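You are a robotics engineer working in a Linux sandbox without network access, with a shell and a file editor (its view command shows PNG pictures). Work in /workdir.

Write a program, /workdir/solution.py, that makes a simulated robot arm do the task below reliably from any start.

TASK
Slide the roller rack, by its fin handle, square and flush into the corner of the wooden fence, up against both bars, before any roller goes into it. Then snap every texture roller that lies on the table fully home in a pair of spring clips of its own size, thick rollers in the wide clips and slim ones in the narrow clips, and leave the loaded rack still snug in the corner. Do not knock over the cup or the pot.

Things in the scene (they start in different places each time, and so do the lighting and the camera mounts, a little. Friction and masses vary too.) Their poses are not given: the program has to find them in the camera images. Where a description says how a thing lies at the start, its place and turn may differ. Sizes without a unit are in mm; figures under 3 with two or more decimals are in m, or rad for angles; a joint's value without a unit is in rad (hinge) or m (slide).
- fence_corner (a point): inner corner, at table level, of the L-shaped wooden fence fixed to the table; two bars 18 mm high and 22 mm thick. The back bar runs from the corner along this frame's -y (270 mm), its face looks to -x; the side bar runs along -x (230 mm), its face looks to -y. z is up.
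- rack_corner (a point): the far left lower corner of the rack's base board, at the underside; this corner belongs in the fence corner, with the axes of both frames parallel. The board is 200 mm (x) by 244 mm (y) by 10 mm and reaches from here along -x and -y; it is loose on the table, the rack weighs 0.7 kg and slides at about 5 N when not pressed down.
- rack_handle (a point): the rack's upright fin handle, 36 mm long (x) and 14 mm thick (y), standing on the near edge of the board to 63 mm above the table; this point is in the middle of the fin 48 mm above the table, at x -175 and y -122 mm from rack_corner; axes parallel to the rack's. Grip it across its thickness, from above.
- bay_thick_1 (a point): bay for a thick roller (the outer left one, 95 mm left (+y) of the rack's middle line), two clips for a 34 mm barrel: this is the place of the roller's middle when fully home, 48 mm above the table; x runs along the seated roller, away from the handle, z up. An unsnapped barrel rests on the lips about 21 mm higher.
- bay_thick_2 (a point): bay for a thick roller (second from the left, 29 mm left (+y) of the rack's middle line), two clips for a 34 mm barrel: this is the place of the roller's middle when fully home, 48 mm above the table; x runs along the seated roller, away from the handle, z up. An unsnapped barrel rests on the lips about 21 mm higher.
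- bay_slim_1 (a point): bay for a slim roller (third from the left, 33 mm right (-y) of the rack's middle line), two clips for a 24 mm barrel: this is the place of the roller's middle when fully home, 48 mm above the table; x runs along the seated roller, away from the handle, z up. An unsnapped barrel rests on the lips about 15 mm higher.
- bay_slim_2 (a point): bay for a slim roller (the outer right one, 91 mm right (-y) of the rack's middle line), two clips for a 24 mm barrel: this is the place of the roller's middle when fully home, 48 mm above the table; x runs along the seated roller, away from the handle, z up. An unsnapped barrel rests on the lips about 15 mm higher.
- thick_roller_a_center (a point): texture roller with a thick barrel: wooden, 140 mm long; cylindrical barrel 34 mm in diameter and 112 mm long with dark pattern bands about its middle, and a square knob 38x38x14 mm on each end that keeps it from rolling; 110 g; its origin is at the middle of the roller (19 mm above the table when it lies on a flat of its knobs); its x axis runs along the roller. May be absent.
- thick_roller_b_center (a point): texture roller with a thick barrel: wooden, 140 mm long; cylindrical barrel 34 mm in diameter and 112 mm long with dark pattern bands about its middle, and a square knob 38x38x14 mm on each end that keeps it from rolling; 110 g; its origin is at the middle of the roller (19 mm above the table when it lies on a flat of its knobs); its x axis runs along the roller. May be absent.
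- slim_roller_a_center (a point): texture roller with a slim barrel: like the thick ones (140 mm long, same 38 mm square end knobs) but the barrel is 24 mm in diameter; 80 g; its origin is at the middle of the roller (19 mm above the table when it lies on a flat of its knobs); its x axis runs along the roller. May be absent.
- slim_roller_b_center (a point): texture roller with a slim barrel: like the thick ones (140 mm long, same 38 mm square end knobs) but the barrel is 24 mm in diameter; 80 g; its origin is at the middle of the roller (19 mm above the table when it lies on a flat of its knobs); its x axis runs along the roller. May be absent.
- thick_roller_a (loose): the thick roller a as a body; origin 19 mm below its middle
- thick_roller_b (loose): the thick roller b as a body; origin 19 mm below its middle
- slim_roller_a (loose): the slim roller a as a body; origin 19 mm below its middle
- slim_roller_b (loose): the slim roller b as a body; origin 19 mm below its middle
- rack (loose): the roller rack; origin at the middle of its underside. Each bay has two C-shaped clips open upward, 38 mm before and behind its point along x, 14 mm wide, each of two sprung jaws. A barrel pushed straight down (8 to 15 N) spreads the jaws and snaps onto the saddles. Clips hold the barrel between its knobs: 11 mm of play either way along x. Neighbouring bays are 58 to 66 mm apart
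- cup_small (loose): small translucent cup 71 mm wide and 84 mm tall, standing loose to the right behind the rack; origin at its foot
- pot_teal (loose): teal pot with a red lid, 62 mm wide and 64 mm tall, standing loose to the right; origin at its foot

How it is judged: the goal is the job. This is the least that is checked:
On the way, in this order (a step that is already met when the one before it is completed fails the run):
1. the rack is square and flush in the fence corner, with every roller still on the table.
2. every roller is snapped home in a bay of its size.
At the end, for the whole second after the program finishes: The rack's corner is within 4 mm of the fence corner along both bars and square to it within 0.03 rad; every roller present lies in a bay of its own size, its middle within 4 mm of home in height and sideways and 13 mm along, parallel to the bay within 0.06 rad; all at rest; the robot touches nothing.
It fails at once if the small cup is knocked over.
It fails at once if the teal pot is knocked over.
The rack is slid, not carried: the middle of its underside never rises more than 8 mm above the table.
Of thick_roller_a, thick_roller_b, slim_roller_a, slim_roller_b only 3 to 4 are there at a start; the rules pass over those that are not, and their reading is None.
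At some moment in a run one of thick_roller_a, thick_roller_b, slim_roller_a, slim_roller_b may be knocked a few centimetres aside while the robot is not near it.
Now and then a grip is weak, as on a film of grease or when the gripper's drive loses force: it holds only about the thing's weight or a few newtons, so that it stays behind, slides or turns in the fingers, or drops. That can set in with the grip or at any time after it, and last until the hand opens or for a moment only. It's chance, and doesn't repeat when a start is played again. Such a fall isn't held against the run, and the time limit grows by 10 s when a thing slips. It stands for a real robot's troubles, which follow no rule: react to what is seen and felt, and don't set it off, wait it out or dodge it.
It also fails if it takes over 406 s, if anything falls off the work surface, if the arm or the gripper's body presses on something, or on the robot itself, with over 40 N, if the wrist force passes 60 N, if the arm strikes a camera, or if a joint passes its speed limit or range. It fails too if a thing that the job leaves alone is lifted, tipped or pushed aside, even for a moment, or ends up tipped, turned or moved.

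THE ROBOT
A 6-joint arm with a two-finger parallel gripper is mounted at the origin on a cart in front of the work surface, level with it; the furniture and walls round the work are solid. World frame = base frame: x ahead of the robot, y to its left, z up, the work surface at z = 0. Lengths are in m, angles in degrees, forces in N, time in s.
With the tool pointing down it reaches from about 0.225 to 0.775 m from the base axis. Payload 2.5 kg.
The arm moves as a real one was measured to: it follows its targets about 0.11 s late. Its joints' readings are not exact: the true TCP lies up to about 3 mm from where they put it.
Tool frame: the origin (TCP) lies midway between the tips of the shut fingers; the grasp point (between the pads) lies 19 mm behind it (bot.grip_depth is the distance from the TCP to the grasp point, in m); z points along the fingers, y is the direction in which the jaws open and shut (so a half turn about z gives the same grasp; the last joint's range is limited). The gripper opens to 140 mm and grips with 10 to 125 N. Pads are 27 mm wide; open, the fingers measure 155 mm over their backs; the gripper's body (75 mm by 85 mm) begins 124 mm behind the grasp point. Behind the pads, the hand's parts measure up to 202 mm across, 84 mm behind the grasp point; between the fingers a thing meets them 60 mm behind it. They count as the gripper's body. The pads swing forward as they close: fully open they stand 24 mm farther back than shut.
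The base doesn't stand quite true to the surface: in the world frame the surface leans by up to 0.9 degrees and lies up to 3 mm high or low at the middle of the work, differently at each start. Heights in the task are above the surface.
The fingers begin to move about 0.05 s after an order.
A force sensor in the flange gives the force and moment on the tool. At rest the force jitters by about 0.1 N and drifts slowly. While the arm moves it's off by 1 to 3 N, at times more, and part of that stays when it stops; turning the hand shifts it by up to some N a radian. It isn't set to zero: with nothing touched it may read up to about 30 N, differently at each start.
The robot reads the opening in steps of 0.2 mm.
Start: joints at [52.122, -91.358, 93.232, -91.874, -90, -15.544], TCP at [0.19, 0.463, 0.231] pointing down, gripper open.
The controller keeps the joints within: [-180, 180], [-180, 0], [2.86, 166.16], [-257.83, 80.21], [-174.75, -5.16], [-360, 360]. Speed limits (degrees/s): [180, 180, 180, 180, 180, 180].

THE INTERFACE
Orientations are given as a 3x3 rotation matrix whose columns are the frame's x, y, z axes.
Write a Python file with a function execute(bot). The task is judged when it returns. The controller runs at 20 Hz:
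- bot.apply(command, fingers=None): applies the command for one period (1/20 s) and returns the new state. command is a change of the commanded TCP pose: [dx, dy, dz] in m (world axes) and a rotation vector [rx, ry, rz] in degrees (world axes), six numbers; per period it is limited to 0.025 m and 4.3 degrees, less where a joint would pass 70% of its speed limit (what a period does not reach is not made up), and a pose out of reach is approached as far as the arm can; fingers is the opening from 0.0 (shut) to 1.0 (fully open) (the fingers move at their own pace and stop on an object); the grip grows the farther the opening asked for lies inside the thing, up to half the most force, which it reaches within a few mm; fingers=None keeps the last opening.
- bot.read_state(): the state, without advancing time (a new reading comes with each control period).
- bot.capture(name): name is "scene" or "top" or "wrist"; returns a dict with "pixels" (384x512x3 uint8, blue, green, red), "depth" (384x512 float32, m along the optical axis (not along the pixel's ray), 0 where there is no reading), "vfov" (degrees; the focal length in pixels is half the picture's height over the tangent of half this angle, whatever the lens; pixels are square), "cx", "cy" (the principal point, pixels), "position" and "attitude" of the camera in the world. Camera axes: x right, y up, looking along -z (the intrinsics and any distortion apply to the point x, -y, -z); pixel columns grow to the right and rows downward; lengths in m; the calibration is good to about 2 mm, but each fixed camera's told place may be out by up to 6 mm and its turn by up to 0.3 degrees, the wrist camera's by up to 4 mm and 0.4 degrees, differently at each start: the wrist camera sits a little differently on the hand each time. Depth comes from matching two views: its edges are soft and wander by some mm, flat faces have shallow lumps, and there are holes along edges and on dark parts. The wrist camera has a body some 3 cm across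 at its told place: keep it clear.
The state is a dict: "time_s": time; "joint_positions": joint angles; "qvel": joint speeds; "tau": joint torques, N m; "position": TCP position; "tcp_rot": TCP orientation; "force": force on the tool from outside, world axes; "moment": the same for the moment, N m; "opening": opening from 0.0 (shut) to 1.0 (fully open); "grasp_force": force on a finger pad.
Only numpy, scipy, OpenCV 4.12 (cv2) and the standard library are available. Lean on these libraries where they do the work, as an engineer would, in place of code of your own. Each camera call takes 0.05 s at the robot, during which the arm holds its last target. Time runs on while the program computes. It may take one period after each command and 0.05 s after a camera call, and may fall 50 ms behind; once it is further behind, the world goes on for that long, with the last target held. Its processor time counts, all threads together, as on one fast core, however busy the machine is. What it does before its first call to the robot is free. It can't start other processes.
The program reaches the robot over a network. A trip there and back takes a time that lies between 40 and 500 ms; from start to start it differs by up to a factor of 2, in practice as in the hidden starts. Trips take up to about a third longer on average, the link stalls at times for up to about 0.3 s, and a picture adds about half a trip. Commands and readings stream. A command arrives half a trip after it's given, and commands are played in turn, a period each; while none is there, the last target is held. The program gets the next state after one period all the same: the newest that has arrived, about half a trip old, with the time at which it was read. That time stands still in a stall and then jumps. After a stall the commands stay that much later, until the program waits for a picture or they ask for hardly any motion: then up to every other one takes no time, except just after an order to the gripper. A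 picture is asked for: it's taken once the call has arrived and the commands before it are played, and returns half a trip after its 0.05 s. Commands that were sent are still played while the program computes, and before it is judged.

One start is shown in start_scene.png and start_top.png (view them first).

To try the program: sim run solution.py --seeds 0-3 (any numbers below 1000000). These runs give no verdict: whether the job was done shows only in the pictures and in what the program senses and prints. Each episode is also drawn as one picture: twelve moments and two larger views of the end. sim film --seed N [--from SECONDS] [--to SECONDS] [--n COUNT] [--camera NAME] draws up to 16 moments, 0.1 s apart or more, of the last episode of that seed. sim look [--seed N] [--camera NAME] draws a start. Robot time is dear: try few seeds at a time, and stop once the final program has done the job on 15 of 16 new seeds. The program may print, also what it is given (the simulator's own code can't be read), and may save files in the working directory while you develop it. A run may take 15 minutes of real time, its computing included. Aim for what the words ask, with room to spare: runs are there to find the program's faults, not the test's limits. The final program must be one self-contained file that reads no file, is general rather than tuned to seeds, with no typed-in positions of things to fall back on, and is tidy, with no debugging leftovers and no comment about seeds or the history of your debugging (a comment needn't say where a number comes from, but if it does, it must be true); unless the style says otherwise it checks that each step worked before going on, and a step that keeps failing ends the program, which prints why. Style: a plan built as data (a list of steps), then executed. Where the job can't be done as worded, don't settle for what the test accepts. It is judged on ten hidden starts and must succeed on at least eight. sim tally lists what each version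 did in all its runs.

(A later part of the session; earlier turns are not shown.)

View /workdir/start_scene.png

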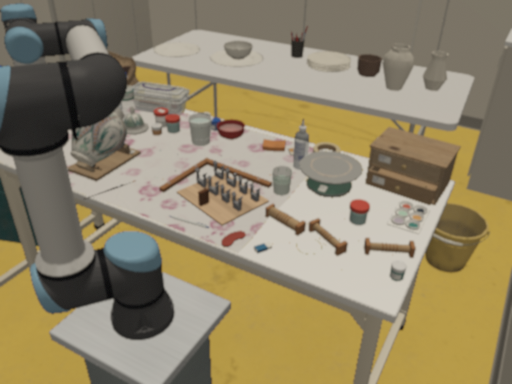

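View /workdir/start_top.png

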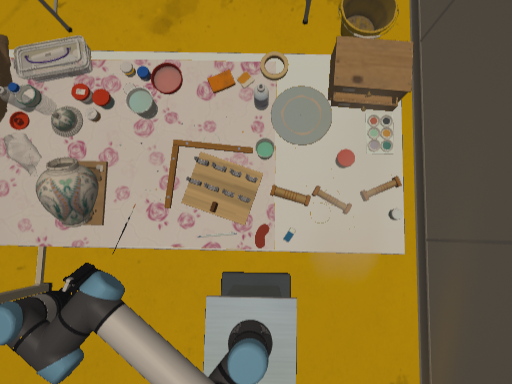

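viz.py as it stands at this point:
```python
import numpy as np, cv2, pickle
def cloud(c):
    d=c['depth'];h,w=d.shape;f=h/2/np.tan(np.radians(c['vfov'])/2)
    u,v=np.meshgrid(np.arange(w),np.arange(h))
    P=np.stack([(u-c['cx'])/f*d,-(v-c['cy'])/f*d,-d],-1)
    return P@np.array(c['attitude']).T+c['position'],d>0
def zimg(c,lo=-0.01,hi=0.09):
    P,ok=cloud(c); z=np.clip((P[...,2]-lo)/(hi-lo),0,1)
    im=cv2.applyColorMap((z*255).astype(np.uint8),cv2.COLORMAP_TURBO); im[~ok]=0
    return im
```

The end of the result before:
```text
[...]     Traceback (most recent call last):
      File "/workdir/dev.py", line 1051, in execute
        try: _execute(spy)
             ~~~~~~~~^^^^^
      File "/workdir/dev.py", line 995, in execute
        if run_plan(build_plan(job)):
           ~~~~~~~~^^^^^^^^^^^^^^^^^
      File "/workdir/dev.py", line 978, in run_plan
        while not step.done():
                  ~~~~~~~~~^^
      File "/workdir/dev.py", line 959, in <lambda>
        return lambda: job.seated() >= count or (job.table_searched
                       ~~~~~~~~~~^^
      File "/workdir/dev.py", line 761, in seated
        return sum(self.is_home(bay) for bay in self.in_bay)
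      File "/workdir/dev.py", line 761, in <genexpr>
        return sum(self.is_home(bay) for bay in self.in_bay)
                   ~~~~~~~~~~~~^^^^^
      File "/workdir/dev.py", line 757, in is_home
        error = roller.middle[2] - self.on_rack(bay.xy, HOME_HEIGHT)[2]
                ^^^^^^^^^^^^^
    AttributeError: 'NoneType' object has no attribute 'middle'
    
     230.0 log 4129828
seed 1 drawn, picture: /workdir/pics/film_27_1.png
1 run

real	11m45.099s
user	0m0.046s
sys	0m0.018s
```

View /workdir/pics/film_27_1.png

```bash
cd /workdir; wc -l solution.py; ls -la --time-style=full-iso data/run_* pics/film_27_1.png dev.py; cat > lg.py <<'E'
import pickle,sys,numpy as np,cv2
views,log=pickle.load(open(f'data/run_{sys.argv[1]}.pkl','rb'))
np.set_printoptions(precision=2,suppress=True,linewidth=200)
t0,t1,k=float(sys.argv[2]),float(sys.argv[3]),int(sys.argv[4])
for l in [l for l in log if t0<l[1]<t1][::k]:
    a=np.array(l[1:]);print(l[0],'%.2f'%a[0],a[1:4]*1e3,(a[4:7]-a[1:4])*1e3,'F',a[7:10],'M',a[10:13],a[13:15])
E
python3 lg.py 4129828 24 49 6;python3 lg.py 4129828 77 94 6; python3 lg.py 4129828 58 62 4; python3 - <<'E'
import pickle,numpy as np,cv2
from viz import *
views,log=pickle.load(open('data/run_4129828.pkl','rb'))
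print([round(v[0]) for v in views])
a=[np.hstack([views[i][1][1]['pixels'],zimg(views[i][1][1],0,0.16)]) for i in (2,3,5,6,-2,-1)]
cv2.imwrite('m.png',np.vstack([np.hstack(a[i:i+2]) for i in (0,2,4)]))
E
```

View /workdir/m.png

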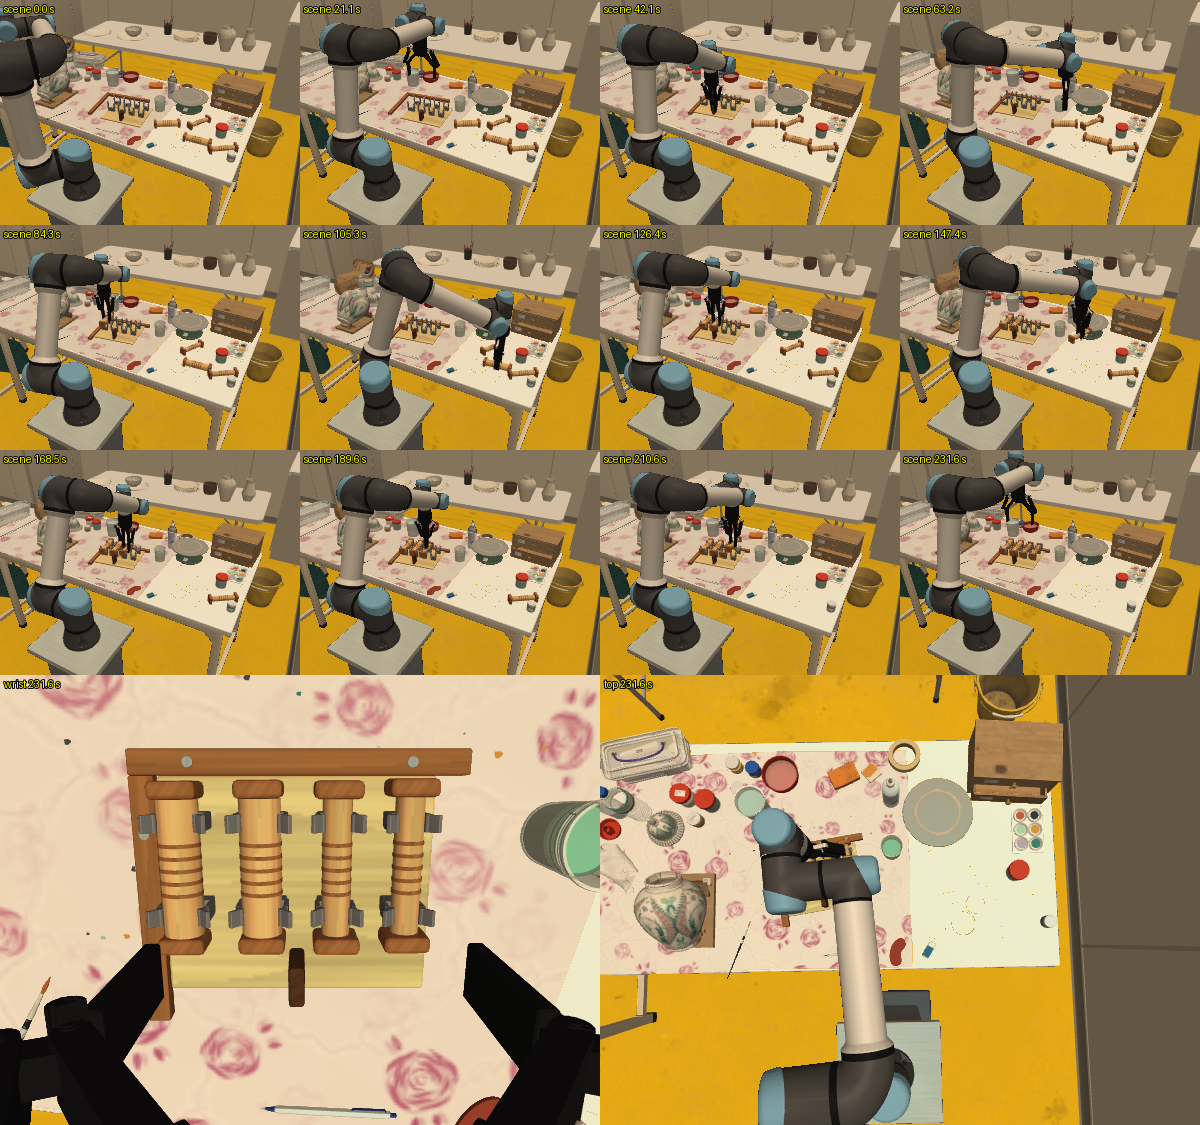

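```text
998 solution.py
-rw-r--r-- 1 agent agent 32808529 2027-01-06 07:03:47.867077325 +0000 data/run_4129828.pkl
-rw-r--r-- 1 agent agent    49571 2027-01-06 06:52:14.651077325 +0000 dev.py
-rw-r--r-- 1 agent agent   811851 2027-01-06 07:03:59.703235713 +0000 pics/film_27_1.png
slide_rack 24.04 [482.01 115.06  29.27] [-0.01  0.   18.03] F [ 0.36  0.23 -0.67] M [-0.04  0.07 -0.18] [40.01  0.  ]
slide_rack 24.89 [482.01 115.06  29.27] [-0.01 -0.   -0.  ] F [-0.21 -0.15 -0.02] M [-0.03  0.07 -0.17] [40.01  0.  ]
slide_rack 25.21 [482.01 115.06  29.27] [-0.01 -0.   -0.01] F [ 0.09 -0.1   0.04] M [-0.04  0.07 -0.17] [36.52  0.  ]
slide_rack 25.49 [482.01 115.06  29.27] [-0.01  0.   -0.01] F [ 0.08 -0.06 -0.3 ] M [-0.03  0.08 -0.17] [16.27  0.  ]
slide_rack 25.82 [482.01 115.06  29.27] [0.08 0.09 0.24] F [-1.82  0.47  4.96] M [ 0.17  0.74 -0.12] [11.95 61.33]
slide_rack 26.61 [481.84 116.07  29.27] [ 0.25 -0.91  0.23] F [-1.97  0.44  4.69] M [ 0.17  0.75 -0.11] [11.95 61.33]
slide_rack 26.80 [480.95 121.17  29.27] [ 1.12 -5.9   0.24] F [-1.75 -1.2   4.95] M [-0.25  0.67 -0.12] [11.95 61.32]
slide_rack 27.21 [479.43 129.85  29.27] [  2.23 -11.44   0.25] F [ 1.09 -4.53  2.15] M [-1.07 -0.05 -0.45] [11.95 61.15]
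slide_rack 27.49 [477.53 140.78  29.27] [  2.99 -15.68   0.25] F [ 0.6  -4.3   2.51] M [-1.05 -0.05 -0.46] [11.95 61.17]
slide_rack 27.77 [475.52 152.29  29.27] [  3.43 -18.06   0.28] F [ 0.77 -3.79  3.31] M [-1.06 -0.06 -0.45] [11.95 61.2 ]
slide_rack 28.11 [473.72 162.64  29.27] [  3.   -15.43   0.3 ] F [ 1.61 -4.01  3.56] M [-1.07 -0.06 -0.46] [11.95 61.24]
slide_rack 28.37 [472.39 170.25  29.26] [  2.68 -13.48   0.32] F [ 1.79 -4.84  3.62] M [-1.09 -0.07 -0.46] [11.95 61.27]
slide_rack 28.71 [471.75 173.96  29.26] [ 1.55 -6.89  0.34] F [ 1.04 -4.1   3.18] M [-1.1  -0.06 -0.46] [11.95 61.3 ]
slide_rack 29.01 [472.98 174.43  29.26] [-0.61 -1.98  0.34] F [ 1.82 -3.5   4.22] M [-1.1  -0.07 -0.46] [11.95 61.32]
slide_rack 29.30 [479.28 175.52  29.27] [-6.82 -1.63  0.33] F [-3.08 -3.28  7.58] M [-1.05  1.27 -0.44] [11.95 61.77]
slide_rack 29.57 [489.43 177.28  29.27] [-13.05  -2.32   0.32] F [-4.45 -1.75  9.27] M [-0.44  1.82 -0.21] [11.95 61.87]
slide_rack 29.88 [500.96 179.27  29.27] [-15.42  -2.66   0.31] F [-5.15 -1.55  8.12] M [-0.34  1.8  -0.17] [11.95 61.82]
slide_rack 30.20 [511.1  181.02  29.27] [-13.32  -2.29   0.3 ] F [-4.9  -0.93  7.27] M [-0.32  1.74 -0.16] [11.95 61.78]
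slide_rack 30.51 [517.41 182.12  29.28] [-8.64 -1.48  0.3 ] F [-3.87 -0.99  7.68] M [-0.31  1.66 -0.16] [11.95 61.75]
slide_rack 30.78 [518.68 182.34  29.28] [-3.3  -0.56  0.3 ] F [-4.82 -0.92  7.99] M [-0.31  1.66 -0.17] [11.95 61.73]
slide_rack 31.56 [518.65 182.48  29.28] [-0.08 -0.16  0.32] F [-4.44 -1.67  7.87] M [-0.33  1.68 -0.18] [11.95 61.74]
slide_rack 31.79 [518.52 183.25  29.28] [ 0.06 -0.93  0.32] F [-4.72 -1.71  7.83] M [-0.34  1.68 -0.17] [11.95 61.73]
slide_rack 32.18 [518.47 183.57  29.28] [ 0.23 -0.81  0.31] F [-1.68 -4.41  5.43] M [-1.21  0.74 -0.25] [11.95 61.47]
slide_rack 32.46 [518.42 183.83  29.28] [ 0.32 -0.91  0.32] F [-1.42 -4.4   4.96] M [-1.24  0.5  -0.29] [11.95 61.41]
slide_rack 32.78 [518.35 184.22  29.28] [ 0.4  -0.9   0.33] F [-0.67 -4.67  4.24] M [-1.25  0.2  -0.37] [11.95 61.34]
slide_rack 33.08 [518.32 184.4   29.28] [ 0.41 -0.71  0.31] F [-0.07 -4.55  4.02] M [-1.2   0.02 -0.42] [11.95 61.29]
slide_rack 33.37 [518.27 184.73  29.28] [ 0.45 -0.9   0.33] F [ 0.09 -4.7   3.93] M [-1.19 -0.01 -0.43] [11.95 61.28]
slide_rack 33.68 [518.2  185.12  29.28] [ 0.46 -0.89  0.32] F [ 0.21 -4.83  3.71] M [-1.15 -0.05 -0.44] [11.95 61.25]
slide_rack 33.98 [518.18 185.23  29.28] [ 0.44 -0.69  0.33] F [ 0.28 -4.36  3.5 ] M [-1.15 -0.07 -0.45] [11.95 61.25]
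slide_rack 34.26 [518.11 185.65  29.28] [ 0.48 -0.93  0.33] F [ 0.63 -4.68  3.43] M [-1.15 -0.07 -0.45] [11.95 61.25]
slide_rack 34.58 [518.05 185.97  29.28] [ 0.46 -0.85  0.32] F [ 0.53 -4.58  4.03] M [-1.14 -0.09 -0.45] [11.95 61.25]
slide_rack 34.82 [518.02 186.14  29.28] [ 0.46 -0.84  0.32] F [ 0.78 -4.78  3.52] M [-1.14 -0.08 -0.46] [11.95 61.25]
slide_rack 35.18 [517.95 186.54  29.28] [ 0.47 -0.89  0.32] F [ 0.6  -4.69  3.92] M [-1.14 -0.08 -0.45] [11.95 61.25]
slide_rack 35.48 [517.9  186.84  29.28] [ 0.45 -0.82  0.32] F [ 0.5  -4.52  3.92] M [-1.14 -0.09 -0.46] [11.95 61.25]
slide_rack 35.73 [517.86 187.09  29.28] [ 0.47 -0.87  0.33] F [ 0.62 -4.62  3.74] M [-1.14 -0.09 -0.45] [11.95 61.25]
slide_rack 36.07 [517.79 187.5   29.28] [ 0.48 -0.92  0.32] F [ 0.37 -4.4   3.88] M [-1.18 -0.12 -0.44] [11.95 61.31]
slide_rack 36.38 [517.75 187.71  29.28] [ 0.45 -0.75  0.32] F [ 0.32 -4.34  4.29] M [-1.15 -0.12 -0.44] [11.95 61.28]
slide_rack 36.68 [517.7  188.    29.28] [ 0.46 -0.77  0.33] F [ 0.36 -4.49  4.  ] M [-1.15 -0.12 -0.45] [11.95 61.28]
slide_rack 36.98 [517.63 188.4   29.28] [ 0.48 -0.9   0.32] F [ 0.71 -4.91  3.87] M [-1.16 -0.12 -0.45] [11.95 61.28]
slide_rack 37.22 [517.59 188.65  29.28] [ 0.47 -0.85  0.32] F [ 0.89 -4.88  3.43] M [-1.15 -0.12 -0.46] [11.95 61.28]
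slide_rack 37.58 [517.54 188.9   29.28] [ 0.46 -0.78  0.32] F [ 0.95 -4.8   3.32] M [-1.16 -0.13 -0.45] [11.95 61.28]
slide_rack 37.87 [517.48 189.27  29.28] [ 0.48 -0.88  0.33] F [ 0.63 -4.73  3.13] M [-1.18 -0.12 -0.45] [11.95 61.28]
slide_rack 38.17 [517.45 189.43  29.28] [ 0.49 -0.96  0.32] F [ 0.77 -6.75  3.92] M [-1.84 -0.17 -0.4 ] [11.95 61.31]
slide_rack 38.44 [517.44 189.51  29.28] [ 0.51 -1.02  0.33] F [ 1.29 -7.83  3.41] M [-2.17 -0.19 -0.39] [11.95 61.34]
slide_rack 38.71 [517.43 189.55  29.28] [ 0.51 -1.05  0.33] F [ 1.47 -8.34  3.11] M [-2.3  -0.2  -0.37] [11.95 61.35]
slide_rack 38.92 [517.43 189.57  29.28] [ 0.52 -1.05  0.33] F [ 1.37 -8.48  3.43] M [-2.37 -0.2  -0.39] [11.95 61.36]
slide_rack 39.38 [517.43 189.57  29.28] [ 0.51 -1.05  0.32] F [ 1.98 -8.82  3.54] M [-2.41 -0.21 -0.38] [11.95 61.36]
slide_rack 39.68 [517.43 189.58  29.28] [ 0.5  -1.05  0.33] F [ 1.62 -8.79  3.67] M [-2.45 -0.21 -0.38] [11.95 61.37]
slide_rack 39.95 [517.43 189.58  29.28] [ 0.52 -1.06  0.34] F [ 1.53 -9.05  3.4 ] M [-2.47 -0.21 -0.38] [11.95 61.37]
ease 40.27 [517.43 189.59  29.28] [ 0.51 -1.06  0.33] F [ 1.69 -9.35  3.52] M [-2.48 -0.22 -0.39] [11.95 61.37]
slide_rack 40.58 [517.62 188.46  29.28] [ 0.34 -0.01  0.32] F [ 1.37 -8.32  3.31] M [-2.31 -0.21 -0.39] [11.95 61.36]
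slide_rack 41.36 [518.21 188.57  29.28] [-0.22 -0.31  0.32] F [ 1.33 -2.22  3.42] M [-0.51 -0.14 -0.45] [11.95 61.34]
slide_rack 41.69 [518.95 188.69  29.28] [-0.81 -0.39  0.32] F [-3.81 -3.16  7.33] M [-0.82  1.31 -0.38] [11.95 61.78]
slide_rack 41.98 [519.42 188.78  29.28] [-0.73 -0.32  0.32] F [-3.93 -2.85  7.95] M [-0.75  1.5  -0.3 ] [11.95 61.82]
slide_rack 42.28 [520.04 188.88  29.28] [-0.83 -0.33  0.33] F [-4.49 -2.99  8.11] M [-0.76  1.64 -0.24] [11.95 61.84]
slide_rack 42.59 [520.54 188.97  29.28] [-0.65 -0.31  0.32] F [-5.25 -2.61  8.29] M [-0.78  1.76 -0.24] [11.95 61.87]
slide_rack 42.88 [521.05 189.06  29.28] [-0.77 -0.32  0.32] F [-5.69 -3.25  7.92] M [-0.79  1.77 -0.26] [11.95 61.88]
slide_rack 43.17 [521.75 189.18  29.28] [-0.93 -0.35  0.32] F [-5.61 -2.67  8.17] M [-0.8   1.77 -0.26] [11.95 61.89]
slide_rack 43.48 [522.29 189.27  29.28] [-0.78 -0.33  0.31] F [-5.2  -2.82  8.17] M [-0.8   1.77 -0.26] [11.95 61.9 ]
slide_rack 43.74 [522.81 189.36  29.28] [-0.85 -0.35  0.32] F [-5.37 -3.16  7.45] M [-0.82  1.78 -0.27] [11.95 61.9 ]
slide_rack 44.07 [523.4  189.46  29.28] [-0.86 -0.35  0.31] F [-5.08 -3.39  7.93] M [-0.83  1.76 -0.27] [11.95 61.89]
slide_rack 44.40 [523.85 189.54  29.28] [-0.99 -0.38  0.31] F [-10.18  -4.34  12.39] M [-1.16  3.31 -0.28] [11.95 62.37]
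slide_rack 44.69 [524.15 189.59  29.28] [-1.22 -0.41  0.3 ] F [-15.52  -5.66  16.24] M [-1.57  5.05 -0.27] [11.95 62.87]
slide_rack 44.98 [522.94 189.38  29.28] [ 0.05 -0.19  0.31] F [-18.61  -6.79  18.78] M [-1.79  6.03 -0.28] [11.95 63.15]
slide_rack 45.75 [522.94 189.38  29.28] [-0.12 -0.29  0.31] F [-4.89 -3.78  8.04] M [-1.01  1.84 -0.26] [11.95 61.92]
slide_rack 46.07 [522.82 190.08  29.28] [ 0.   -0.99  0.32] F [-5.3  -4.02  8.18] M [-1.    1.84 -0.26] [11.95 61.92]
slide_rack 46.35 [522.8  190.19  29.28] [-0.02 -0.92  0.32] F [-4.84 -7.72  8.45] M [-2.09  1.81 -0.24] [11.95 61.94]
slide_rack 46.66 [522.77 190.39  29.28] [ 0.02 -1.09  0.32] F [-5.33 -8.68  8.68] M [-2.39  1.8  -0.22] [11.95 61.95]
slide_rack 46.92 [522.75 190.47  29.28] [ 0.03 -1.13  0.33] F [-4.43 -9.82  8.94] M [-2.73  1.79 -0.21] [11.95 61.95]
slide_rack 47.27 [522.75 190.48  29.28] [ 0.02 -1.14  0.32] F [ -4.94 -10.36   8.58] M [-2.89  1.78 -0.2 ] [11.95 61.95]
slide_rack 47.58 [522.75 190.5   29.28] [ 0.02 -1.14  0.32] F [ -4.93 -10.41   8.73] M [-2.92  1.77 -0.2 ] [11.95 61.95]
slide_rack 47.85 [522.74 190.51  29.28] [ 0.03 -1.15  0.33] F [ -4.66 -10.45   8.68] M [-2.97  1.77 -0.2 ] [11.95 61.95]
slide_rack 48.17 [522.74 190.52  29.28] [ 0.03 -1.16  0.32] F [ -4.97 -10.58   8.99] M [-2.98  1.77 -0.2 ] [11.95 61.95]
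slide_rack 48.43 [522.74 190.52  29.28] [ 0.03 -1.16  0.32] F [ -4.85 -10.68   8.63] M [-3.01  1.76 -0.2 ] [11.95 61.95]
slide_rack 48.77 [522.94 189.38  29.28] [-0.17 -0.02  0.32] F [ -4.9  -10.48   9.  ] M [-3.01  1.76 -0.19] [11.95 61.95]
push_in 77.03 [607.59 299.08 103.39] [0.2  0.03 1.56] F [-0.15 -0.31 -0.26] M [-0.04  0.07 -0.19] [30.71 61.18]
push_in 77.32 [607.59 299.08  94.95] [0.01 0.01 9.79] F [ 0.08 -0.18  0.8 ] M [-0.04  0.07 -0.18] [30.71 61.18]
push_in 77.60 [607.59 299.08  91.31] [-0.08 -0.02  5.27] F [-0.4  -0.67  0.21] M [-0.05  0.06 -0.18] [30.71 61.18]
push_in 77.93 [607.59 299.08  83.98] [-0.03 -0.01  7.9 ] F [0.07 0.31 0.09] M [-0.04  0.07 -0.17] [30.71 61.18]
push_in 78.24 [607.59 299.08  75.57] [-0.08 -0.02  8.46] F [ 0.43 -0.16  0.67] M [-0.05  0.06 -0.18] [30.71 61.18]
push_in 78.53 [607.59 299.08  69.81] [-0.08 -0.01  6.9 ] F [-0.    0.29  1.13] M [-0.05  0.05 -0.17] [30.71 61.18]
push_in 78.83 [607.59 299.08  63.33] [-0.08 -0.01  8.21] F [-0.01  0.38  0.24] M [-0.05  0.06 -0.17] [30.71 61.18]
push_in 79.12 [607.59 299.08  56.54] [-0.11 -0.03  8.17] F [0.77 0.52 0.19] M [-0.05  0.06 -0.17] [30.71 61.18]
push_in 79.42 [607.59 299.08  56.31] [-0.03 -0.    2.97] F [0.47 0.59 0.71] M [-0.04  0.05 -0.17] [30.71 61.18]
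push_in 79.69 [607.59 299.08  56.09] [-0.09  0.    0.13] F [0.03 0.83 1.05] M [ 0.    0.09 -0.18] [30.71 61.2 ]
push_in 79.95 [607.59 299.08  54.9 ] [-0.08  0.02  1.32] F [-0.17  0.46  1.04] M [ 0.    0.1  -0.18] [30.71 61.2 ]
push_in 80.31 [607.59 299.08  54.25] [-0.04  0.11  0.95] F [-0.14  1.94  1.53] M [ 0.22  0.14 -0.2 ] [30.71 61.28]
push_in 80.64 [607.59 299.08  53.6 ] [0.02 0.19 0.99] F [-0.04  1.76  2.71] M [ 0.3   0.16 -0.24] [30.71 61.36]
push_in 80.89 [607.59 299.08  52.75] [0.11 0.22 1.19] F [-0.36  2.14  3.77] M [ 0.32  0.21 -0.24] [30.71 61.46]
push_in 81.25 [607.59 299.08  52.02] [0.21 0.25 1.21] F [-0.51  1.11  5.65] M [ 0.31  0.18 -0.25] [30.71 61.56]
push_in 81.54 [607.59 299.08  51.45] [0.27 0.27 1.22] F [-0.62  1.33  6.46] M [ 0.31  0.18 -0.25] [30.71 61.62]
push_in 81.83 [607.59 299.08  50.87] [0.32 0.27 1.29] F [-0.09  2.19  7.08] M [ 0.32  0.17 -0.24] [30.71 61.68]
push_in 82.13 [607.59 299.08  50.3 ] [0.36 0.29 1.33] F [0.06 1.86 7.31] M [ 0.3   0.17 -0.25] [30.71 61.72]
push_in 82.40 [607.59 299.08  49.8 ] [0.4  0.28 1.39] F [-0.15  1.24  7.48] M [ 0.31  0.16 -0.25] [30.71 61.75]
push_in 82.62 [607.59 299.08  49.35] [0.4  0.28 1.49] F [-0.54  1.31  7.51] M [ 0.31  0.14 -0.25] [30.71 61.75]
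push_in 83.04 [607.59 299.08  48.91] [0.42 0.29 1.35] F [-0.32  1.78  7.31] M [ 0.3   0.14 -0.25] [30.71 61.78]
push_in 83.33 [607.59 299.08  48.44] [0.42 0.29 1.28] F [0.53 2.05 6.91] M [ 0.33  0.09 -0.24] [30.71 61.78]
push_in 83.61 [607.59 299.08  47.97] [0.42 0.29 1.34] F [-0.03  2.02  6.7 ] M [ 0.32  0.13 -0.24] [30.71 61.79]
push_in 83.90 [607.59 299.08  47.46] [0.41 0.29 1.42] F [-0.23  1.65  6.86] M [ 0.32  0.13 -0.25] [30.71 61.79]
push_in 84.20 [607.59 299.08  47.07] [0.4  0.28 1.22] F [-0.05  1.6   6.62] M [ 0.32  0.1  -0.25] [30.71 61.79]
push_in 84.53 [607.59 299.08  46.61] [0.39 0.28 1.26] F [0.17 1.59 6.47] M [ 0.32  0.1  -0.24] [30.71 61.78]
push_in 84.84 [607.59 299.08  45.89] [0.36 0.28 1.35] F [0.16 1.69 5.49] M [ 0.33  0.07 -0.25] [30.71 61.76]
push_in 85.13 [607.59 299.08  45.41] [0.34 0.27 1.2 ] F [0.43 1.88 6.02] M [ 0.34  0.05 -0.25] [30.71 61.76]
push_in 85.43 [607.59 299.08  44.87] [0.32 0.25 1.24] F [-0.36  1.49  5.32] M [ 0.34  0.08 -0.25] [30.71 61.73]
push_in 85.70 [607.59 299.08  44.15] [0.27 0.25 1.28] F [-0.11  2.    4.66] M [ 0.36  0.05 -0.25] [30.71 61.67]
push_in 86.02 [607.59 299.08  43.5 ] [0.22 0.24 1.19] F [-0.21  1.54  4.42] M [ 0.35  0.07 -0.25] [30.71 61.63]
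push_in 86.33 [607.59 299.08  42.85] [0.18 0.24 1.17] F [0.45 1.92 3.37] M [ 0.36  0.05 -0.24] [30.71 61.57]
push_in 86.55 [607.59 299.08  42.11] [0.14 0.23 1.29] F [-0.38  2.03  3.28] M [ 0.36  0.07 -0.25] [30.71 61.53]
push_in 86.94 [607.59 299.08  41.32] [0.06 0.22 1.05] F [0.01 1.45 2.18] M [ 0.37  0.06 -0.25] [30.71 61.44]
push_in 87.22 [607.59 299.08  40.82] [0.02 0.21 1.04] F [-0.73  1.51  1.94] M [ 0.37  0.09 -0.26] [30.71 61.4 ]
push_in 87.53 [607.59 299.08  39.68] [-0.05  0.2   1.19] F [-0.5   1.39  1.32] M [ 0.38  0.05 -0.26] [30.71 61.34]
push_in 87.83 [607.59 299.08  38.97] [-0.1   0.19  0.87] F [-0.25  2.03  1.24] M [ 0.39  0.07 -0.24] [30.71 61.29]
push_in 88.14 [607.59 299.08  38.  ] [-0.13  0.18  1.02] F [-0.64  1.6   0.37] M [ 0.37  0.12 -0.24] [30.71 61.26]
push_in 88.40 [607.59 299.08  37.31] [-0.19  0.17  0.69] F [-0.18  1.64  0.14] M [ 0.39  0.12 -0.24] [30.71 61.23]
push_in 88.74 [607.59 299.08  37.19] [-0.2   0.16 -0.06] F [-0.09  2.2  -0.01] M [ 0.38  0.12 -0.24] [30.71 61.22]
push_in 89.03 [607.59 299.08  36.49] [-0.2   0.17  0.57] F [-0.44  2.25 -0.06] M [ 0.37  0.15 -0.24] [30.71 61.22]
push_in 89.33 [607.59 299.08  36.07] [-0.2   0.16  0.37] F [-0.08  1.81 -0.14] M [ 0.36  0.13 -0.24] [30.71 61.22]
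push_in 89.60 [607.59 299.08  35.44] [-0.19  0.16  0.61] F [-0.3   2.13  0.2 ] M [ 0.37  0.13 -0.23] [30.71 61.23]
push_in 89.89 [607.59 299.08  35.03] [-0.18  0.15  0.4 ] F [-0.39  1.98  0.88] M [ 0.33  0.12 -0.22] [30.71 61.23]
push_in 90.22 [607.59 299.08  34.44] [-0.14  0.13  0.57] F [-0.36  1.59  0.4 ] M [ 0.27  0.12 -0.21] [30.71 61.23]
push_in 90.48 [607.59 299.08  33.85] [-0.12  0.07  0.63] F [-0.01  1.28  0.18] M [ 0.14  0.08 -0.2 ] [30.71 61.26]
push_in 90.81 [607.59 299.08  33.51] [0.04 0.1  0.76] F [-1.66  0.23  5.76] M [-0.07  0.7  -0.19] [30.71 61.6 ]
push_in 91.13 [607.59 299.08  33.35] [0.14 0.13 0.84] F [-2.74  0.19  8.88] M [-0.16  0.98 -0.19] [30.71 61.87]
push_in 91.39 [607.59 299.08  33.21] [0.21 0.15 0.96] F [-2.99  0.12 10.42] M [-0.22  1.16 -0.19] [30.71 62.02]
push_in 91.73 [607.59 299.08  33.15] [0.25 0.17 0.98] F [-3.38  0.18 11.37] M [-0.26  1.28 -0.19] [30.71 62.15]
push_in 92.04 [607.59 299.08  33.13] [0.28 0.18 0.99] F [-3.62  0.2  12.1 ] M [-0.27  1.32 -0.18] [30.71 62.2 ]
push_in 92.27 [607.59 299.08  33.11] [0.28 0.18 1.01] F [-3.32  0.01 12.37] M [-0.28  1.35 -0.19] [30.71 62.22]
push_in 92.58 [607.59 299.08  33.09] [0.29 0.18 1.02] F [-3.18  0.03 12.33] M [-0.28  1.35 -0.19] [30.71 62.24]
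push_in 92.93 [607.59 299.08  33.09] [0.29 0.19 1.01] F [-3.78 -0.06 12.4 ] M [-0.3   1.37 -0.18] [30.71 62.25]
push_in 93.22 [607.59 299.08  33.09] [0.3  0.19 1.  ] F [-3.49  0.03 12.26] M [-0.29  1.38 -0.19] [30.71 62.26]
push_in 93.52 [607.59 299.08  33.09] [0.29 0.18 1.01] F [-3.31 -0.07 12.35] M [-0.3   1.39 -0.18] [30.71 62.26]
 93.83 [607.59 299.08  34.1 ] [0.29 0.18 0.  ] F [-3.28 -0.24 12.9 ] M [-0.29  1.39 -0.19] [30.71 62.26]
pick_up 58.01 [ 547.43 -115.35   14.21] [-0.03  0.    8.97] F [-0.09 -0.29 -0.3 ] M [ 0.04  0.04 -0.17] [53.95  0.  ]
pick_up 58.19 [ 547.43 -115.35    8.29] [-0.01  0.   11.59] F [-0.22 -0.36  0.48] M [ 0.04  0.04 -0.16] [53.95  0.  ]
pick_up 58.48 [ 547.43 -115.35    5.16] [ 0.   -0.    8.55] F [-0.2  -0.7   0.23] M [ 0.04  0.04 -0.17] [53.95  0.  ]
pick_up 58.67 [ 547.43 -115.35    4.28] [-0.07  0.03  4.15] F [ 0.75 -0.96  0.73] M [ 0.03  0.04 -0.16] [53.95  0.  ]
pick_up 58.85 [ 547.43 -115.35    4.28] [-0.06  0.02  0.7 ] F [ 1.03 -0.66 -0.18] M [ 0.05  0.05 -0.15] [53.95  0.  ]
pick_up 59.08 [ 547.43 -115.35    4.28] [-0.02  0.01 -0.01] F [ 0.68 -0.44 -0.31] M [ 0.05  0.05 -0.16] [53.95  0.  ]
pick_up 59.28 [ 547.43 -115.35    4.28] [-0.01  0.   -0.01] F [ 0.76 -0.22 -0.19] M [ 0.05  0.04 -0.17] [53.95  0.  ]
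pick_up 59.45 [ 547.43 -115.35    4.28] [-0.   -0.01  0.01] F [ 0.55 -0.55 -0.45] M [ 0.05  0.04 -0.16] [49.97  0.  ]
pick_up 59.59 [ 547.43 -115.35    4.28] [-0.   -0.01 -0.01] F [ 0.64 -0.73 -0.16] M [ 0.05  0.04 -0.16] [38.51  0.  ]
pick_up 59.88 [ 547.43 -115.35    4.28] [ 0.28 -0.1   0.41] F [-0.22 -0.11  4.94] M [ 0.24  0.32 -0.2 ] [30.71 61.66]
pick_up 60.08 [ 547.43 -115.35    4.28] [ 0.03 -0.01  0.03] F [-0.2  -0.63  0.04] M [ 0.07  0.04 -0.17] [33.7   5.15]
pick_up 60.84 [ 547.43 -115.35    5.64] [ 0.04 -0.01 -1.31] F [-0.05 -0.36  0.01] M [ 0.07  0.05 -0.18] [33.7   5.13]
pick_up 61.07 [ 547.43 -115.35   16.06] [  0.01   0.   -11.71] F [-0.08 -0.71 -1.13] M [ 0.04  0.   -0.17] [33.7   5.07]
pick_up 61.23 [ 547.43 -115.35   34.69] [ -0.11   0.06 -27.82] F [ 0.22 -0.24 -1.15] M [ 0.08  0.   -0.16] [33.7   4.84]
pick_up 61.47 [ 547.43 -115.35   57.57] [ -0.07   0.02 -35.47] F [-0.29 -1.18  1.02] M [-0.01  0.16 -0.17] [32.54  3.69]
pick_up 61.67 [ 547.43 -115.35   79.82] [  0.24  -0.24 -42.57] F [ 0.43 -0.61 -0.93] M [ 0.06  0.05 -0.16] [0.83 0.  ]
pick_up 61.88 [ 547.43 -115.35   96.72] [  0.04  -0.02 -37.8 ] F [ 0.07 -0.32  0.22] M [ 0.04  0.04 -0.18] [0. 0.]
[1, 22, 52, 55, 63, 64, 72, 77, 97, 101, 108, 113, 133, 137, 139, 146, 151, 175, 192, 197, 205, 212, 230]
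```

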